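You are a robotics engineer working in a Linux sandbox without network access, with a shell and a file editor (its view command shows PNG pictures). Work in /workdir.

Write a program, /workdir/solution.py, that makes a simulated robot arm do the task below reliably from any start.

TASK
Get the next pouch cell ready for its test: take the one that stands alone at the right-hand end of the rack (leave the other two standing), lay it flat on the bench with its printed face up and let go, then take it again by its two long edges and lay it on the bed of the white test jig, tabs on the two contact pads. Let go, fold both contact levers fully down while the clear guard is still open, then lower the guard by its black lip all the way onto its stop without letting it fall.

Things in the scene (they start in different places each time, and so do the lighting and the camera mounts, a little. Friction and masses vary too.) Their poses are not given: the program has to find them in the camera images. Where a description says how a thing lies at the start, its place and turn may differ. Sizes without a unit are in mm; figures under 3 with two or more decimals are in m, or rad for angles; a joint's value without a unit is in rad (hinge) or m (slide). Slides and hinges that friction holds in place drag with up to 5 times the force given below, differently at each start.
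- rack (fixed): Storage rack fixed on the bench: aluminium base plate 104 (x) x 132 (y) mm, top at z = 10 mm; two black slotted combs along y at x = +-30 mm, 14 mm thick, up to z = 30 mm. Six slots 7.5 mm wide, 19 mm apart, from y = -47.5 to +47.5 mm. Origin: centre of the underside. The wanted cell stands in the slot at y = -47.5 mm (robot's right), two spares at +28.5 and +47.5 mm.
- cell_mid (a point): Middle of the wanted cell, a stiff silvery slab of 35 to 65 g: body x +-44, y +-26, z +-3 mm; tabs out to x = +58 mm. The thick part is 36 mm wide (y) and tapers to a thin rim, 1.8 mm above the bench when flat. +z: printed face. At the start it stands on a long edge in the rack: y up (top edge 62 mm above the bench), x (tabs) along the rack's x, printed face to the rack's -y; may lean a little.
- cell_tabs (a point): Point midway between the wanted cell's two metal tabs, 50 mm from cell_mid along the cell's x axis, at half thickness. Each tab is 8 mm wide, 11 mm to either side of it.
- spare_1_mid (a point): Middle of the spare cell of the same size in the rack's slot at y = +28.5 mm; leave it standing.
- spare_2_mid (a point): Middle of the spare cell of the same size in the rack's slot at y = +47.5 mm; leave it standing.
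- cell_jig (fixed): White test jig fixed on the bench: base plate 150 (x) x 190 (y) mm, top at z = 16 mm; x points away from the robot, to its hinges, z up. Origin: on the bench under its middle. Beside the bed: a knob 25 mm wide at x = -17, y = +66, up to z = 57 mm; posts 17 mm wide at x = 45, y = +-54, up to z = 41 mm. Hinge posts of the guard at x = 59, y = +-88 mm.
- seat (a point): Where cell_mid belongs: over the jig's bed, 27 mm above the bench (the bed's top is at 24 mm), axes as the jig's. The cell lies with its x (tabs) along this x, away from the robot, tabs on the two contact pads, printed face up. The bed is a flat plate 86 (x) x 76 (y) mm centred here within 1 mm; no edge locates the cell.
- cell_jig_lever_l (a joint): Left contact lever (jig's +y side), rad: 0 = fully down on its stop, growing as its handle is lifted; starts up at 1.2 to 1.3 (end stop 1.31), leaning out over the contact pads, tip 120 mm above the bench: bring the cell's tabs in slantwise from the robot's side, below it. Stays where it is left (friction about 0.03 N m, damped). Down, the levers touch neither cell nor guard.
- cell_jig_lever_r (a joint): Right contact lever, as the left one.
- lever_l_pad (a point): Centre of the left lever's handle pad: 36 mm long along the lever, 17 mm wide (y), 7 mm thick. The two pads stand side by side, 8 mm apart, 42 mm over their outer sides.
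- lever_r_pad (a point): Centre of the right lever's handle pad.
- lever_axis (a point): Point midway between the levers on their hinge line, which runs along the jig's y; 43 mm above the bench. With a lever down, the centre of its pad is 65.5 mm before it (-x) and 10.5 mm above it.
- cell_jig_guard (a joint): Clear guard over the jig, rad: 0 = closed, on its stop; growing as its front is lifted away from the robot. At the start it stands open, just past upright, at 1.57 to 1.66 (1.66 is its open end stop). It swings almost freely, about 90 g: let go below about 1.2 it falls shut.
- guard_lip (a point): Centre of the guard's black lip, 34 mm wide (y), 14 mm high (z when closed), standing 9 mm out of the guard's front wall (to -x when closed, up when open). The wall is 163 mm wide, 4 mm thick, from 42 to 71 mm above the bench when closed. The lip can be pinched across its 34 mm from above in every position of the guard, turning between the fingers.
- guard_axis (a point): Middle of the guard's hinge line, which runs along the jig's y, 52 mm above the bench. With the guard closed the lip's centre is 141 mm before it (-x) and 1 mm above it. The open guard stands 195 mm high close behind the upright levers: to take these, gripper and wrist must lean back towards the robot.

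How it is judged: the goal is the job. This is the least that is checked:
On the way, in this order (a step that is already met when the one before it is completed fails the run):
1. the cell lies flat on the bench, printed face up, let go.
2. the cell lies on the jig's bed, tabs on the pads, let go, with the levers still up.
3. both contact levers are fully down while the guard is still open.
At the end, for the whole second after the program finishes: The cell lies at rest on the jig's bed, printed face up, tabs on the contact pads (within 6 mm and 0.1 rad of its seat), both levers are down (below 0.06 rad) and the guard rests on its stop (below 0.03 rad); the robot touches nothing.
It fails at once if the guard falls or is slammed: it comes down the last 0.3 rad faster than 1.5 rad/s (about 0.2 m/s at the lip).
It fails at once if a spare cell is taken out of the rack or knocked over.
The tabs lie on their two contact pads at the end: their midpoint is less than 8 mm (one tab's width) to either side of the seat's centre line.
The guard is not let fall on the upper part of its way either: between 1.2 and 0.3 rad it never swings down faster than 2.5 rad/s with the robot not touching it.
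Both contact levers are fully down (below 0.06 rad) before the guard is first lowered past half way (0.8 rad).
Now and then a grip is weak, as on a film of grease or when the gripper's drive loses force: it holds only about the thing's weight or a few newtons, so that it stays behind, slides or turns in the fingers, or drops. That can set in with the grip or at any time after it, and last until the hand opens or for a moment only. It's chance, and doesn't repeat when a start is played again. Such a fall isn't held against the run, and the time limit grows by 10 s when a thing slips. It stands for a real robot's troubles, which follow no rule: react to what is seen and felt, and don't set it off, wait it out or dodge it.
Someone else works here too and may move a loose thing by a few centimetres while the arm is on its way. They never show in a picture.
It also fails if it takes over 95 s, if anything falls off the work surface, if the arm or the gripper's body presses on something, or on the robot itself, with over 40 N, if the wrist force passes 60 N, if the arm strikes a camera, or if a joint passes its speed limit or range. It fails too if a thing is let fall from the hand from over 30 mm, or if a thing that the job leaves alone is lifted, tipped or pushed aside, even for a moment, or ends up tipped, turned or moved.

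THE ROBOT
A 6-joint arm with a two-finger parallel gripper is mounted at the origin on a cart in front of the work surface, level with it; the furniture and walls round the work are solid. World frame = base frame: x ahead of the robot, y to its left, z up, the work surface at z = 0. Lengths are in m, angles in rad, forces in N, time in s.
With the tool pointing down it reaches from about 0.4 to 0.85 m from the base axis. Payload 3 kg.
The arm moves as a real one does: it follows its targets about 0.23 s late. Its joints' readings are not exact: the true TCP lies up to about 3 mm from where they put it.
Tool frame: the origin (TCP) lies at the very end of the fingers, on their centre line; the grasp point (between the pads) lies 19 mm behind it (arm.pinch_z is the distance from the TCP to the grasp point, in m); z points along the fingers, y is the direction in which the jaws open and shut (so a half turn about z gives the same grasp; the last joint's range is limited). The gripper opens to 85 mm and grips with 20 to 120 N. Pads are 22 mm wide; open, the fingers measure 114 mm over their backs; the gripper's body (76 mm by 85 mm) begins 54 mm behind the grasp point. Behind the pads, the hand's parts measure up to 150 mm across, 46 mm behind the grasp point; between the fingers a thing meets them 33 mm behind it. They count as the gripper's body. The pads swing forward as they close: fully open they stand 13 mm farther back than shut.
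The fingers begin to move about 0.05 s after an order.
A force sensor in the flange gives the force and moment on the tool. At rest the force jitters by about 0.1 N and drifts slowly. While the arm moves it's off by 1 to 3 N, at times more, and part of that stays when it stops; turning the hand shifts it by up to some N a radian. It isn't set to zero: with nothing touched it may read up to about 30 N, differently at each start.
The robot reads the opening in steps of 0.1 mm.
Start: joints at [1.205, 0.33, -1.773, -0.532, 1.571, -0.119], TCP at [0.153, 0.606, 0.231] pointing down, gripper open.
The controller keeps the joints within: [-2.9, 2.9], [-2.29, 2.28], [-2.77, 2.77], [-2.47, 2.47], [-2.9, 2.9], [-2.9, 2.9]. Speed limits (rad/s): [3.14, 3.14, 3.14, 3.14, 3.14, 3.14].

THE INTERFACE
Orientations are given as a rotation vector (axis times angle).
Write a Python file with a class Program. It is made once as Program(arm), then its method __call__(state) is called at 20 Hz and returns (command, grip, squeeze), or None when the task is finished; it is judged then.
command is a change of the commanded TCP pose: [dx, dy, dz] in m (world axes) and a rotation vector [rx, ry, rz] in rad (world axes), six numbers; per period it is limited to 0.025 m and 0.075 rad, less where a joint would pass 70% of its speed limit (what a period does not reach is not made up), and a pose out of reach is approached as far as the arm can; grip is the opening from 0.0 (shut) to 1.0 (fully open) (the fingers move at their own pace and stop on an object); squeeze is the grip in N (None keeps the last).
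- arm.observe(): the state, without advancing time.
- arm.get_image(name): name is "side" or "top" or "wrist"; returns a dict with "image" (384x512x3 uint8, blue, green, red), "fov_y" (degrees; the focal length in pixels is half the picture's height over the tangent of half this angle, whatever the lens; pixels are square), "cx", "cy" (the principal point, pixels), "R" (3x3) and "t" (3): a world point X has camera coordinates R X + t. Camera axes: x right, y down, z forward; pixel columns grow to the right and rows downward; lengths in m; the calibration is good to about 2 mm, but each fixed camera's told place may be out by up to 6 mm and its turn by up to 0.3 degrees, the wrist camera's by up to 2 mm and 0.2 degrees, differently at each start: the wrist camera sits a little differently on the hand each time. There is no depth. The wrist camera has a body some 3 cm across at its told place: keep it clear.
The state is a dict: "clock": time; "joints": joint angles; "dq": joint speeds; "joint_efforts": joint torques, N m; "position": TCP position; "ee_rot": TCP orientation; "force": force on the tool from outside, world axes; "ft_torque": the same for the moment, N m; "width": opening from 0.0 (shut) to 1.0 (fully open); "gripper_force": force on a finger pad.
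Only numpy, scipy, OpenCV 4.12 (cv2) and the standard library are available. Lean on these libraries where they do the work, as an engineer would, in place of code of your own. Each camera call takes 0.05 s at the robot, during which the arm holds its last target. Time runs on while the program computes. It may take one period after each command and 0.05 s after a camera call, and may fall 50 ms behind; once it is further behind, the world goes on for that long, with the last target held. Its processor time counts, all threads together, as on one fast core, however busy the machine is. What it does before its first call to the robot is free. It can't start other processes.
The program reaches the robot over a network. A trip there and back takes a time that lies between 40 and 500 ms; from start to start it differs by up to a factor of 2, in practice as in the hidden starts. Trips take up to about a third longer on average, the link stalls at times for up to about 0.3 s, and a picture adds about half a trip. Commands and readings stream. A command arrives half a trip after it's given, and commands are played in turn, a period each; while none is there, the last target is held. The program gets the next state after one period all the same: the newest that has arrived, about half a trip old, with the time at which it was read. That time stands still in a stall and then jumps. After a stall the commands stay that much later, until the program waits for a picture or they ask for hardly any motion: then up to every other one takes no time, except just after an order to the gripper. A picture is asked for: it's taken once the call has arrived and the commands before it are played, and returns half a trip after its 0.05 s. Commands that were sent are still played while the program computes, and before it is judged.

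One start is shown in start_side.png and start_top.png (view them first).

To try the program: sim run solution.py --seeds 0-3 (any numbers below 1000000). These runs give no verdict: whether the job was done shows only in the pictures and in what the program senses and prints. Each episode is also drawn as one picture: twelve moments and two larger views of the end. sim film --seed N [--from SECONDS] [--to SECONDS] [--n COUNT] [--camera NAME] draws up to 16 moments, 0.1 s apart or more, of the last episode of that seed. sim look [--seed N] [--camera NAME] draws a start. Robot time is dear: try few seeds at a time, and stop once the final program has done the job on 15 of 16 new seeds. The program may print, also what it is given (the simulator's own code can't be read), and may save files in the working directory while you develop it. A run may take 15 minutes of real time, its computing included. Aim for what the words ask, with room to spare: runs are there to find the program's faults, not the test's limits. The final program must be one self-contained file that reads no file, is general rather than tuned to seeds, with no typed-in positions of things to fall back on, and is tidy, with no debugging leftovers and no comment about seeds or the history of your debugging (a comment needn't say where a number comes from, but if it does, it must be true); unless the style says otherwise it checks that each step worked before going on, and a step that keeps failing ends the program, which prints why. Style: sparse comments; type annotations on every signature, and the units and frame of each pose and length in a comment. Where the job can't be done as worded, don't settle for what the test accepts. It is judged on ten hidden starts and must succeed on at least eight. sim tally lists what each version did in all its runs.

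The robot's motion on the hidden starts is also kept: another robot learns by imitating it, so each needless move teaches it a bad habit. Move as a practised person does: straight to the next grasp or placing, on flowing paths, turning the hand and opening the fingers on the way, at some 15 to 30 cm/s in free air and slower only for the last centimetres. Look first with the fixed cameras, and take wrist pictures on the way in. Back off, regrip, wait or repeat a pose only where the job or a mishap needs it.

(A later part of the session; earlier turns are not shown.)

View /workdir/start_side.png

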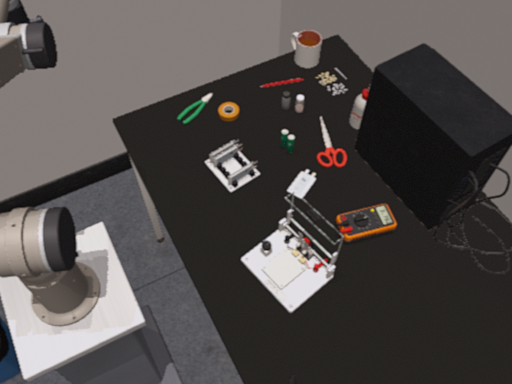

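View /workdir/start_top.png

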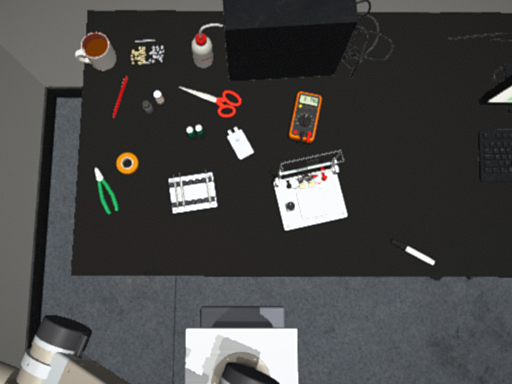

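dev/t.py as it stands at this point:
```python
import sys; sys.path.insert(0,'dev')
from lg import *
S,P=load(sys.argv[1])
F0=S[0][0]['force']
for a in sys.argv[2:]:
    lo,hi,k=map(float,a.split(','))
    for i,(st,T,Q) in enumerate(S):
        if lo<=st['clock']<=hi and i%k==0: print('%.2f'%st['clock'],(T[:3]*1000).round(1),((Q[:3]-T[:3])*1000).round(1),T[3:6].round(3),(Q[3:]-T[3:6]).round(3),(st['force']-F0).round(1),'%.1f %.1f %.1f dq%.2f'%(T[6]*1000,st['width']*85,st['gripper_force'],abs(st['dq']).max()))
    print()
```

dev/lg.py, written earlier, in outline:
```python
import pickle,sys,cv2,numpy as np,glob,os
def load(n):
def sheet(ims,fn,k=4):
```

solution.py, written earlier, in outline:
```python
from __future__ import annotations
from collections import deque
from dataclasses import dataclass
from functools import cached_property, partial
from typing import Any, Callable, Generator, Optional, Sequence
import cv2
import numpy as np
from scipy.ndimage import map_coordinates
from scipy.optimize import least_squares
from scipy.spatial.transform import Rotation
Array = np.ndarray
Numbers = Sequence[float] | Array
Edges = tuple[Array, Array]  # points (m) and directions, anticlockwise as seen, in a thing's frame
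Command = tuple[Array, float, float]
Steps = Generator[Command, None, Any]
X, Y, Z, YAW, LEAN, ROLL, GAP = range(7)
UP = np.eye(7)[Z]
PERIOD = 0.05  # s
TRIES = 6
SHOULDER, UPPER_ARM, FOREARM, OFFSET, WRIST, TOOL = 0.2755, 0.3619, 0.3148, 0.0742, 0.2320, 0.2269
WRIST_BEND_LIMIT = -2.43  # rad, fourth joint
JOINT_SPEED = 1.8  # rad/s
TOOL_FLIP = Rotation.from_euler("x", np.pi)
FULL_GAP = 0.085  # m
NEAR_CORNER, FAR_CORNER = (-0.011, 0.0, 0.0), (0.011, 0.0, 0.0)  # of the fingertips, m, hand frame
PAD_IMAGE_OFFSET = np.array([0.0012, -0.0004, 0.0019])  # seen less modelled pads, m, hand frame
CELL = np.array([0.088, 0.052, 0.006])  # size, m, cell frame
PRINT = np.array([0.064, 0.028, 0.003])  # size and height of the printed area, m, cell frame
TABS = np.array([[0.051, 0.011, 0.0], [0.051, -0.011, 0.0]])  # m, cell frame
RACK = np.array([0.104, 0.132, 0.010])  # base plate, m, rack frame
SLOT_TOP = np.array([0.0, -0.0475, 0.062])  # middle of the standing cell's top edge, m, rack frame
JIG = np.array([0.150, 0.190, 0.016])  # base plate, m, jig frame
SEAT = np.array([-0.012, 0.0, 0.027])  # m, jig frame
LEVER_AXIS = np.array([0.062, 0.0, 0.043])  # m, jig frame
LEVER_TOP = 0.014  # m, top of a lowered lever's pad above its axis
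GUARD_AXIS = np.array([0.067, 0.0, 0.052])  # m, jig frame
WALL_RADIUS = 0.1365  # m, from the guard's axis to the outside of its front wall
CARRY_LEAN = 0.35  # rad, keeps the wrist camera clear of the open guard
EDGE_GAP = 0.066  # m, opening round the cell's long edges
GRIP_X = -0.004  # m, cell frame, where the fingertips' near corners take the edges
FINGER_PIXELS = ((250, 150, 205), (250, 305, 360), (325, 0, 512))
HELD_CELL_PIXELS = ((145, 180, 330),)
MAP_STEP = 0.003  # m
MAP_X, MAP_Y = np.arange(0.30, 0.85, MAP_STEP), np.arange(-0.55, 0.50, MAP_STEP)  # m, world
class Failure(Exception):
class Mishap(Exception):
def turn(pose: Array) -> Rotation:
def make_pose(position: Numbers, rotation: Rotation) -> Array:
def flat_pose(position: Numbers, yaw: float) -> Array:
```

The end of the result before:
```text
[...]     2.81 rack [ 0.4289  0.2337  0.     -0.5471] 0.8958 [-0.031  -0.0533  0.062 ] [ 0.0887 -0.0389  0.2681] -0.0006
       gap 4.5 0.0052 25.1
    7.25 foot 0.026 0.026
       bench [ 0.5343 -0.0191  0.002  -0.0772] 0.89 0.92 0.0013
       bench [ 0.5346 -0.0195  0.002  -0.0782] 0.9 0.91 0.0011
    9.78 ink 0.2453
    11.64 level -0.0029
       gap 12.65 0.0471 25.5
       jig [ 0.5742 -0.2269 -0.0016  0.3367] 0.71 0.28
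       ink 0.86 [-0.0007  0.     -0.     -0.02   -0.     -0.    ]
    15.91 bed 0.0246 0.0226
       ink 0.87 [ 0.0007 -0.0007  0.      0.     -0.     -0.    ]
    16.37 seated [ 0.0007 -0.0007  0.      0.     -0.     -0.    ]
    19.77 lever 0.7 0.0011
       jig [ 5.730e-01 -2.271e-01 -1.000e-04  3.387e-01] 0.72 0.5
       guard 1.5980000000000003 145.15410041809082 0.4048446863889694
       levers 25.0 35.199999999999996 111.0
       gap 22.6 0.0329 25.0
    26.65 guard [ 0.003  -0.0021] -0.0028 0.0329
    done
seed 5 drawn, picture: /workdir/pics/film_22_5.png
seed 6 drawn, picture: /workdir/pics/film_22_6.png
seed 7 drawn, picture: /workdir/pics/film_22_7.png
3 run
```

```bash
cd /workdir; python3 dev/t.py 176986772 22,27,2; python3 dev/lg.py 176988052; python3 - <<'E'
import sys; sys.path.insert(0,'/workdir/dev')
from lg import *
o=[]
for n in ('176988052','176988774'):
    S,P=load(n);o+=[cv2.resize(P[2][1]['image'],None,fx=2,fy=2,interpolation=cv2.INTER_CUBIC),cv2.resize(P[6][1]['image'],None,fx=2,fy=2,interpolation=cv2.INTER_CUBIC)]
sheet(o,'/workdir/pics/a.png',2)
E
```

View /workdir/pics/a.png

View /workdir/pics/b.png

```text
22.01 [ 548.2 -191.9  190. ] [0.5 0.  1.1] [-0.037 -0.051  0.   ] [0.    0.002 0.   ] [ 3.4 -1.4  0. ] 0.0 43.4 0.0 dq0.01
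22.12 [ 548.2 -191.9  190. ] [0.6 0.3 1.1] [-0.037 -0.051  0.   ] [0.001 0.002 0.001] [ 3.3 -0.4  3.2] 0.0 32.9 24.1 dq0.00
22.21 [ 547.4 -191.9  190. ] [1.4 0.3 1.1] [-0.037 -0.051 -0.   ] [0.001 0.002 0.001] [ 3.3 -0.3  2.7] 0.0 32.9 24.1 dq0.00
22.31 [ 545.3 -191.8  190.2] [3.5 0.2 0.9] [-0.037 -0.049  0.   ] [ 0.001 -0.     0.001] [ 3.6 -0.2  2.8] 0.0 32.9 24.1 dq0.00
22.41 [ 541.8 -191.7  190.4] [6.9 0.1 0.6] [-0.037 -0.046  0.   ] [ 0.001 -0.003  0.001] [ 3.7 -1.   9.9] 0.0 32.9 24.7 dq0.03
22.51 [ 537.2 -191.5  190.8] [11.5 -0.   0. ] [-0.037 -0.041  0.   ] [ 0.001 -0.005  0.002] [ 4.1 -2.1 23.4] 0.0 32.9 26.0 dq0.06
22.61 [ 531.5 -191.3  191.2] [16.4 -0.1 -0.4] [-0.037 -0.036  0.   ] [ 0.    -0.008  0.003] [ 4.4 -3.6 31.9] 0.0 32.9 26.8 dq0.09
22.71 [ 524.7 -191.2  191.2] [20.2  0.2 -0.3] [-0.037 -0.03   0.   ] [-0.    -0.013  0.007] [  4.4 -15.8  27.6] 0.0 32.9 26.5 dq0.15
22.81 [ 517.1 -191.2  190.6] [23.3  0.4  0.2] [-0.038 -0.023 -0.   ] [-0.    -0.018  0.01 ] [  4.6 -18.   24.1] 0.0 32.9 26.3 dq0.20
22.91 [ 508.7 -191.1  189.4] [25.9  0.4  1.2] [-0.038 -0.016  0.   ] [ 0.    -0.023  0.011] [  3.2 -15.6  22.3] 0.0 32.9 26.2 dq0.24
23.01 [ 499.7 -190.9  187.5] [28.   0.3  2.5] [-0.038 -0.008  0.   ] [ 0.001 -0.028  0.012] [ 3.3 -9.8 19.1] 0.0 32.9 26.2 dq0.28
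23.11 [ 490.3 -190.6  184.7] [29.7  0.4  4.2] [-0.038  0.001 -0.   ] [ 0.001 -0.032  0.011] [  2.6 -10.6  15.5] 0.0 32.9 26.1 dq0.32
23.21 [ 480.7 -190.4  180.9] [31.9  0.5  6.5] [-0.038  0.01   0.   ] [ 0.001 -0.036  0.011] [  2.1 -10.2  12.4] 0.0 32.9 25.8 dq0.26
23.32 [ 471.  -190.2  176.2] [34.1  0.5  9.5] [-0.038  0.02  -0.   ] [ 0.001 -0.04   0.01 ] [  2.  -10.2   7.9] 0.0 32.9 25.6 dq0.31
23.41 [ 461.5 -189.9  170.4] [36.2  0.6 13. ] [-0.038  0.029 -0.   ] [ 0.001 -0.045  0.009] [  3.4 -10.6   5.6] 0.0 32.9 25.4 dq0.36
23.51 [ 452.3 -189.7  163.8] [36.4  0.7 16.3] [-0.038  0.039  0.   ] [ 0.001 -0.047  0.008] [  3.3 -10.1   2.3] 0.0 32.9 25.1 dq0.40
23.62 [ 443.5 -189.5  156.4] [35.   0.8 19.1] [-0.038  0.049 -0.   ] [ 0.001 -0.048  0.007] [  3.6 -10.6  -0.2] 0.0 32.9 24.9 dq0.42
23.70 [ 435.4 -189.3  148.4] [35.2  1.  23. ] [-0.038  0.059  0.   ] [ 0.001 -0.051  0.006] [  4.6 -10.7  -1.9] 0.0 32.9 24.7 dq0.45
23.82 [ 428.  -189.2  139.7] [31.7  1.2 24.8] [-0.038  0.069  0.   ] [ 0.001 -0.05   0.005] [  6.5 -10.3  -3.9] 0.0 32.9 24.4 dq0.51
23.91 [ 421.7 -189.1  130.4] [29.9  1.6 28.5] [-0.038  0.079 -0.   ] [ 0.001 -0.049  0.004] [ 22.1 -15.4 -22.9] 0.0 32.9 22.3 dq0.54
24.01 [ 416.4 -189.2  120.5] [27.3  2.1 32.9] [-0.038  0.089 -0.   ] [ 0.002 -0.044  0.004] [ 32.  -19.2 -31.6] 0.0 32.7 23.2 dq0.61
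24.11 [ 412.  -189.2  110.8] [24.3  2.2 35.4] [-0.038  0.098  0.   ] [ 0.002 -0.041  0.005] [ 26.3 -14.9 -21.1] 0.0 32.7 23.5 dq0.67
24.22 [ 408.2 -189.2  101.5] [20.7  2.2 35.7] [-0.038  0.107  0.   ] [ 0.002 -0.038  0.005] [ 7.1 -4.9 -2.6] 0.0 32.7 25.0 dq0.72
24.31 [ 405.  -189.    92.7] [17.8  2.1 35.8] [-0.038  0.115 -0.   ] [ 0.003 -0.038  0.006] [-7.6  2.8  8.8] 0.0 32.7 26.1 dq0.75
24.41 [ 402.4 -188.9   84.5] [14.5  2.  34. ] [-0.038  0.122  0.   ] [ 0.003 -0.039  0.006] [-16.    5.8  12.7] 0.0 32.7 26.8 dq0.77
24.52 [ 400.4 -188.7   77. ] [11.3  2.1 31. ] [-0.038  0.129  0.   ] [ 0.003 -0.037  0.006] [-16.    4.9   9.4] 0.0 32.7 27.0 dq0.77
24.61 [ 399.  -188.6   70.3] [ 9.3  2.1 29.5] [-0.038  0.135  0.   ] [ 0.002 -0.035  0.006] [-12.3   4.7   7.6] 0.0 32.7 27.0 dq0.75
24.70 [ 398.1 -188.6   64.5] [ 7.4  2.2 27.5] [-0.038  0.14   0.   ] [ 0.002 -0.032  0.005] [-9.5  3.4  5.1] 0.0 32.7 26.8 dq0.72
24.81 [ 397.6 -188.5   59.8] [ 5.4  2.3 23.9] [-0.038  0.144  0.   ] [ 0.002 -0.027  0.005] [-3.8  0.5  3.9] 0.0 32.7 26.7 dq0.67
24.91 [ 397.3 -188.5   56.3] [ 4.   2.4 20.3] [-0.038  0.147  0.   ] [ 0.002 -0.023  0.005] [-0.9  0.6  1.7] 0.0 32.7 26.5 dq0.60
25.00 [ 397.2 -188.5   54.1] [ 2.9  2.4 16.8] [-0.038  0.149 -0.   ] [ 0.002 -0.019  0.005] [ 0.1 -0.5  2.1] 0.0 32.7 26.4 dq0.52
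25.11 [ 397.2 -188.5   52.6] [ 2.   2.5 12.3] [-0.038  0.15   0.   ] [ 0.002 -0.014  0.005] [ 3.2 -1.6  1.9] 0.0 32.7 26.3 dq0.42
25.21 [ 397.2 -188.5   51.9] [1.5 2.5 8.7] [-0.038  0.15   0.   ] [ 0.002 -0.009  0.005] [ 3.3 -2.2  1.1] 0.0 32.7 26.3 dq0.32
25.31 [ 397.2 -188.5   51.2] [1.1 2.5 6.1] [-0.038  0.15   0.   ] [ 0.003 -0.005  0.004] [ 2.4 -0.3  1.2] 0.0 32.7 26.3 dq0.22
25.42 [ 397.2 -188.5   50.5] [0.9 2.4 4.3] [-0.038  0.15   0.   ] [ 0.003 -0.002  0.001] [3.4 3.9 1.9] 0.0 32.7 26.2 dq0.13
25.52 [ 397.2 -188.5   49.8] [0.8 2.3 3.6] [-0.038  0.15   0.   ] [ 0.002  0.    -0.001] [4.6 6.9 1.5] 0.0 32.7 26.2 dq0.08
25.61 [ 397.2 -188.5   49.1] [0.8 2.3 3.3] [-0.038  0.15   0.   ] [ 0.002  0.001 -0.002] [5.6 7.  1.6] 0.0 32.7 26.1 dq0.06
25.70 [ 397.2 -188.5   48.4] [0.7 2.4 3.3] [-0.038  0.15   0.   ] [ 0.002  0.001 -0.002] [7.7 5.9 1.7] 0.0 32.7 26.1 dq0.05
25.81 [ 397.2 -188.5   47.7] [0.6 2.4 3.2] [-0.038  0.15   0.   ] [ 0.001  0.001 -0.002] [9.4 3.7 1.3] 0.0 32.7 26.0 dq0.04
25.91 [ 397.2 -188.5   47. ] [0.5 2.4 3.2] [-0.038  0.15   0.   ] [ 0.001  0.001 -0.002] [12.2  2.9  0.9] 0.0 32.7 25.9 dq0.04
26.02 [ 397.2 -188.5   46.3] [0.5 2.5 3.3] [-0.038  0.15   0.   ] [ 0.001  0.001 -0.002] [15.5  1.4  0.8] 0.0 32.7 25.8 dq0.04
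26.11 [ 397.2 -188.5   45.6] [0.4 2.5 3.4] [-0.038  0.15   0.   ] [ 0.001  0.002 -0.002] [17.7 -0.2  0.9] 0.0 32.7 25.7 dq0.04
26.21 [ 397.2 -188.5   44.9] [0.3 2.6 3.4] [-0.038  0.15   0.   ] [ 0.001  0.002 -0.001] [20.4 -1.4  1.4] 0.0 32.7 25.6 dq0.04
26.31 [ 397.2 -188.5   44.2] [0.3 2.6 3.5] [-0.038  0.15   0.   ] [ 0.001  0.002 -0.002] [21.6 -3.7  2. ] 0.0 32.7 25.7 dq0.04
26.41 [ 397.2 -188.5   47.6] [ 0.4  2.6 -0.1] [-0.038  0.15   0.   ] [ 0.001  0.003 -0.001] [15.6 -0.4 13.6] 55.0 32.7 26.8 dq0.05
26.51 [ 397.2 -188.5   47.6] [ 0.4  2.5 -0.4] [-0.038  0.15   0.   ] [ 0.001  0.004 -0.   ] [ 9.4  2.2 24.4] 55.0 32.7 27.8 dq0.05
26.62 [ 395.5 -188.5   52.7] [ 1.7  2.3 -6.3] [-0.038  0.15   0.   ] [ 0.001  0.002 -0.001] [ 2.5 -1.3  1.2] 55.0 44.7 0.0 dq0.01
26.72 [ 391.5 -188.3   64.8] [  5.1   2.2 -19.2] [-0.038  0.15   0.   ] [ 0.001  0.    -0.002] [ 2.2 -1.3  0.9] 55.0 54.9 0.0 dq0.08
26.81 [ 386.8 -188.1   78.8] [  9.2   1.8 -33.1] [-0.038  0.15   0.   ] [-0.    -0.002 -0.004] [ 1.4 -0.7  0.2] 55.0 55.0 0.0 dq0.10
26.91 [ 383.2 -188.    89.6] [ 13.6  -0.1 -39.4] [-0.038  0.15   0.   ] [ 0.     0.002 -0.001] [ 3.6 -1.4 -0.1] 55.0 55.0 0.0 dq0.31
27.00 [ 382.2 -188.    92.6] [ 13.1  -0.9 -34.9] [-0.038  0.15   0.   ] [0.    0.003 0.001] [ 2.6 -1.2 -0.4] 55.0 55.0 0.0 dq0.53
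```

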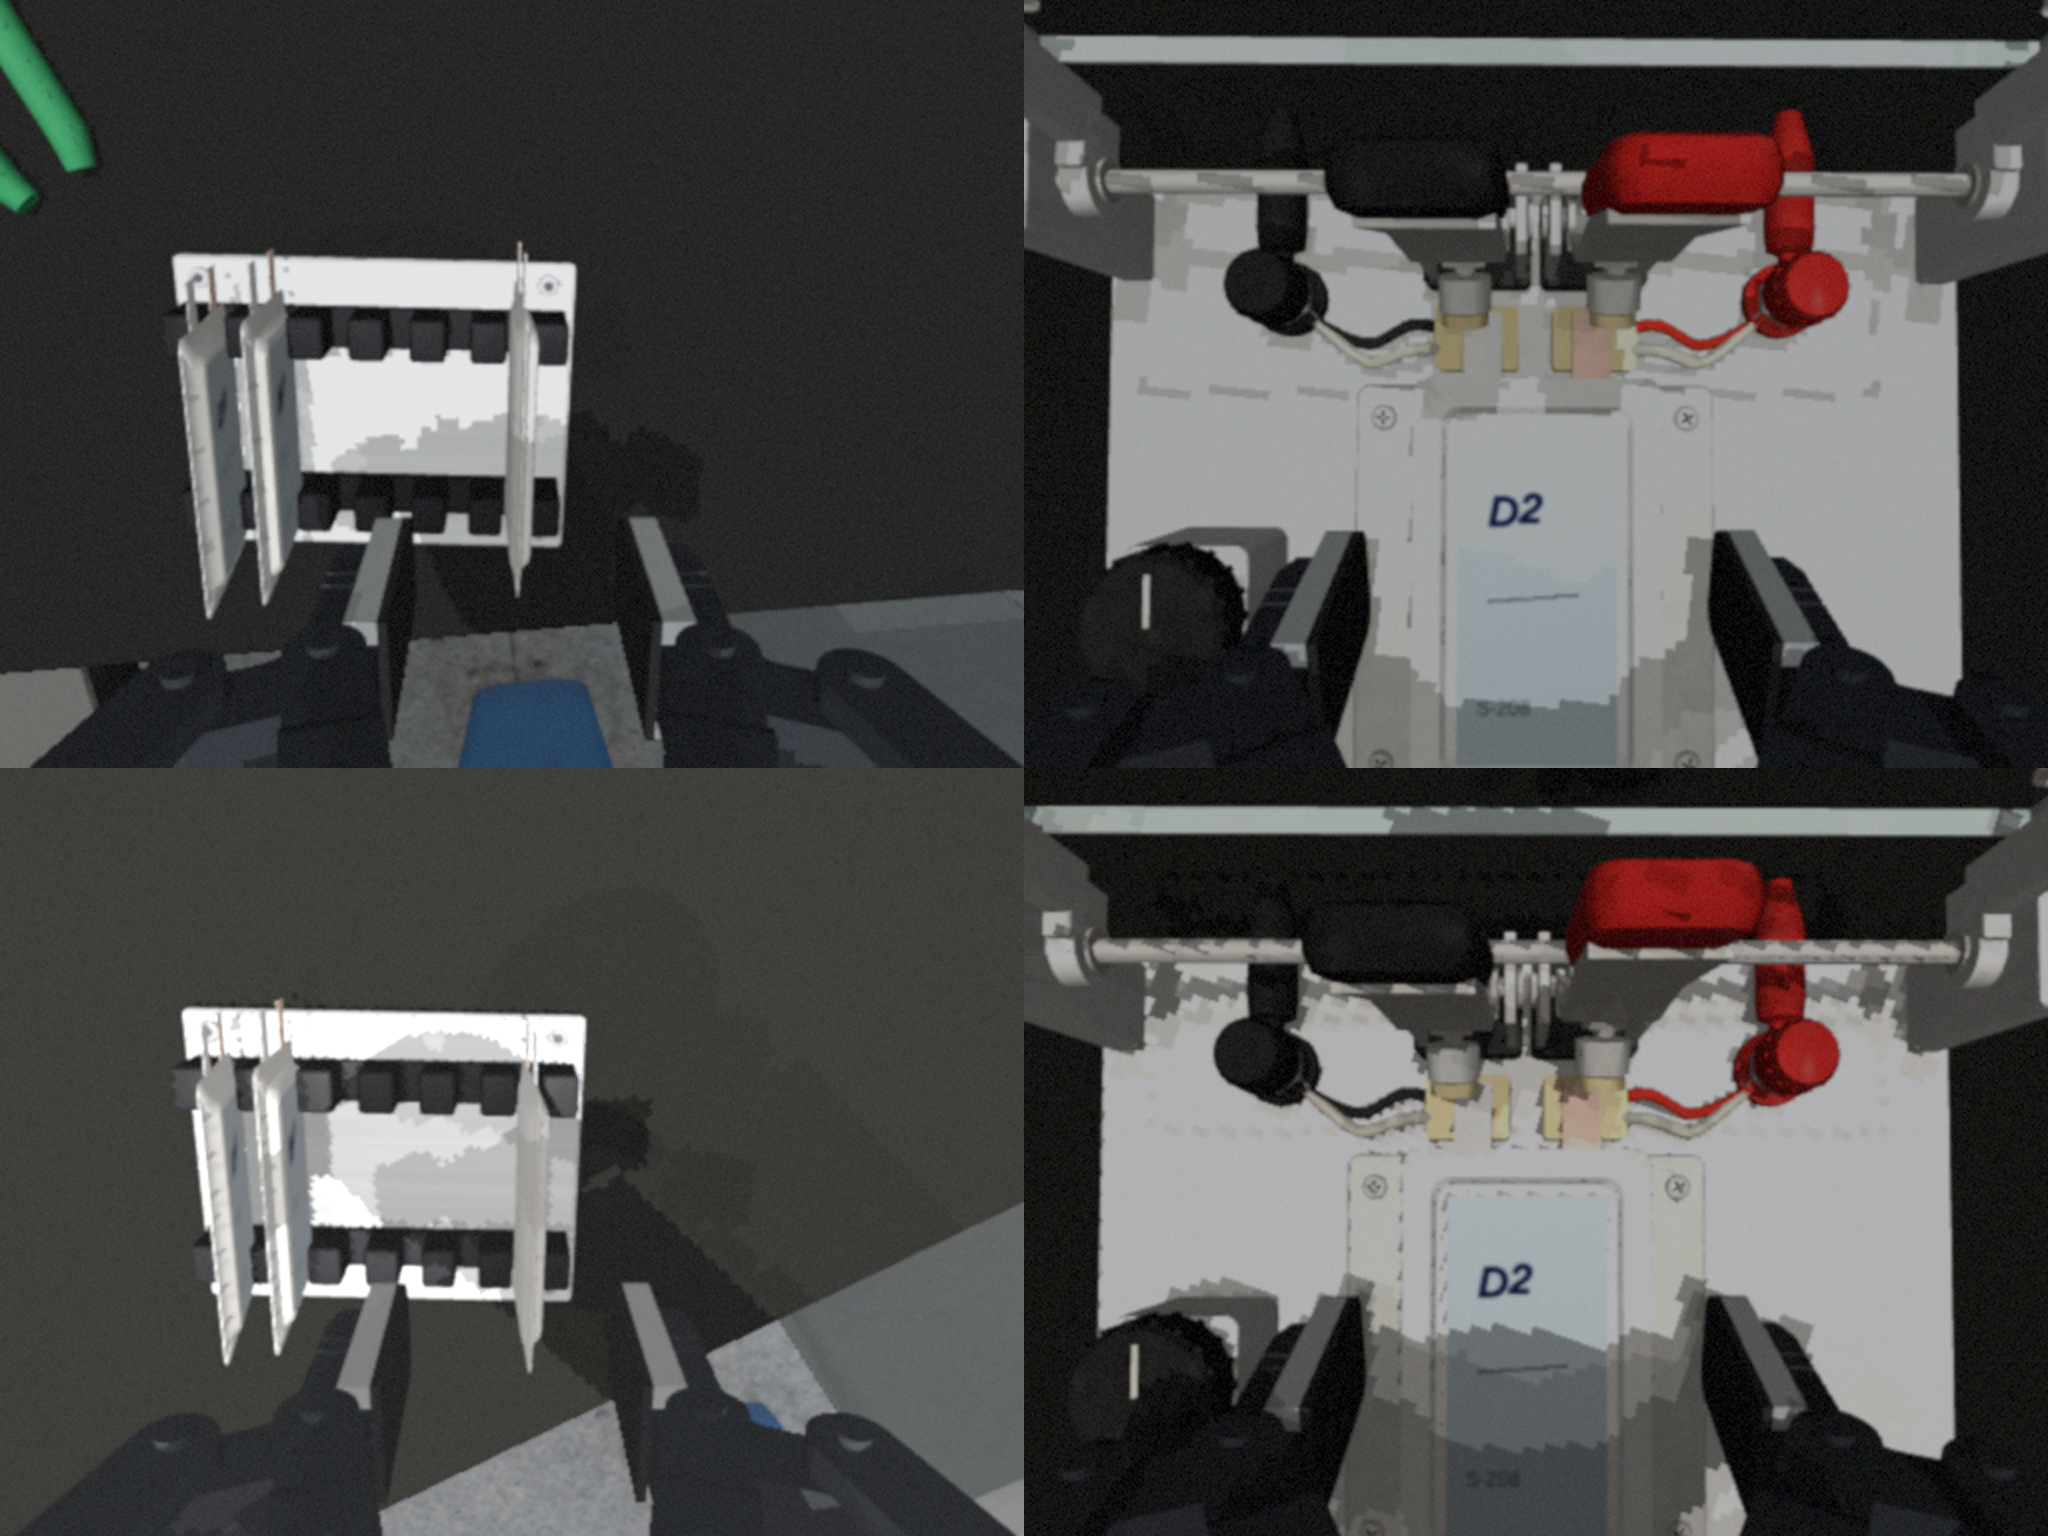

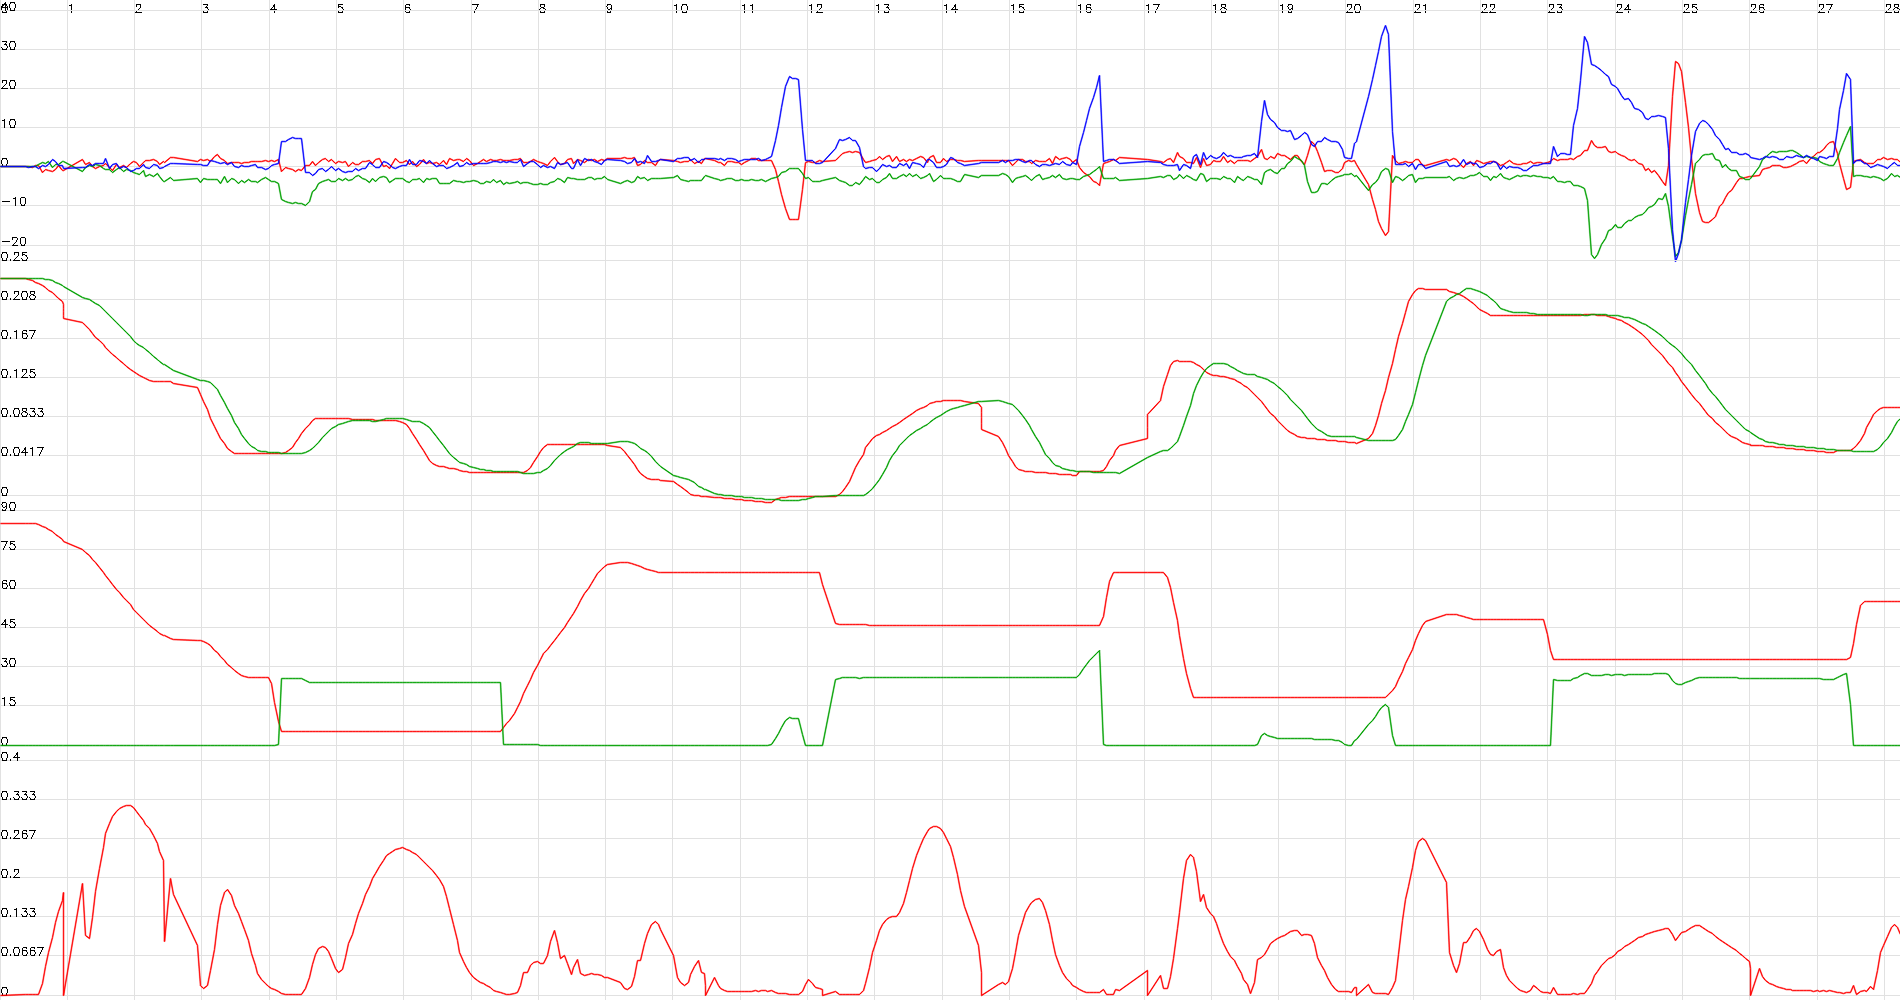

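```bash
cd /workdir; cat > dev/arc.py <<'E'
import sys,time; sys.path.insert(0,'dev')
from lg import *
from solution import *
for jig in ([.47,-.19,0,-.04],[.575,-.22,0,.33],[.47,-.31,0,.0],[.57,-.3,0,.05]):
  jig=np.r_[jig,0,0]
  for name,f in (('now',lambda s:.15*s),('a',lambda s:.3*np.sin(s*np.pi/2)),('b',lambda s:.35*(1-(1-s)**2.5))):
    Q=np.array([joint_angles(hand_at(jig,on_hinge(GUARD_AXIS,1.6*(1-s),.139,.003),.034,f(s)-.03*(1-s),tip=FAR_CORNER)) for s in np.linspace(0,1,11)])
    print(name,*[(np.diff(Q[:,k])*1000).round().astype(int) for k in (0,1,2)],Q[-1,2:4].round(2))
E
python3 dev/arc.py
```

```text
now [-20 -22 -23 -24 -24 -23 -21 -18 -14  -9] [-50 -41 -28 -11  12  41  76 113 145 161] [-87 -89 -88 -86 -83 -76 -66 -52 -33 -10] [-2.67 -1.9 ]
a [-26 -29 -31 -32 -32 -30 -27 -22 -15  -6] [-51 -36 -15  13  48  91 136 169 176 154] [-119 -116 -112 -104  -94  -80  -61  -37   -9   16] [-2.72 -2.33]
b [-33 -34 -35 -35 -34 -31 -26 -20 -13   0] [-50 -26   2  34  72 113 151 173 169 115] [-152 -135 -119 -104  -88  -70  -49  -25    1   24] [-2.72 -2.43]
now [-27 -29 -29 -29 -28 -26 -23 -20 -15 -10] [-43 -34 -23 -10   5  21  38  55  70  80] [-85 -84 -81 -76 -70 -63 -53 -41 -27 -12] [-2.25 -1.41]
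a [-35 -37 -38 -38 -37 -33 -28 -22 -15  -6] [-46 -33 -18  -1  17  36  54  69  80  84] [-113 -107  -99  -89  -78  -64  -49  -33  -16    1] [-2.3  -1.62]
b [-44 -44 -43 -41 -38 -33 -27 -20 -13  -5] [-49 -30 -12   7  25  42  57  70  79  84] [-142 -122 -104  -88  -73  -57  -42  -26  -10    5] [-2.32 -1.69]
now [-26 -28 -29 -29 -28 -27 -24 -20 -16 -10] [-45 -36 -24  -9   8  29  51  73  92 105] [-84 -84 -83 -79 -74 -67 -57 -44 -29 -12] [-2.45 -1.6 ]
a [-34 -36 -38 -39 -37 -35 -30 -24 -16  -7] [-47 -33 -16   4  27  53  77  97 108 108] [-114 -109 -102  -94  -83  -69  -53  -35  -15    5] [-2.5  -1.87]
b [-42 -43 -43 -42 -39 -35 -29 -22 -14  -6] [-48 -28  -7  15  38  61  82  99 107 108] [-144 -125 -109  -93  -78  -62  -45  -27   -8   10] [-2.51 -1.96]
now [-22 -23 -23 -23 -23 -21 -19 -16 -12  -8] [-49 -40 -29 -16  -1  16  34  51  66  78] [-99 -97 -93 -87 -80 -70 -59 -45 -30 -13] [-2.19 -1.41]
a [-28 -29 -31 -31 -30 -27 -23 -18 -12  -5] [-54 -40 -24  -5  14  34  53  68  78  81] [-132 -123 -113 -101  -88  -72  -55  -36  -16    3] [-2.25 -1.67]
b [-34 -35 -35 -33 -31 -27 -22 -17 -11  -5] [-57 -36 -16   4  23  41  57  70  78  81] [-165 -140 -119 -100  -82  -64  -46  -28  -10    7] [-2.27 -1.75]
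```

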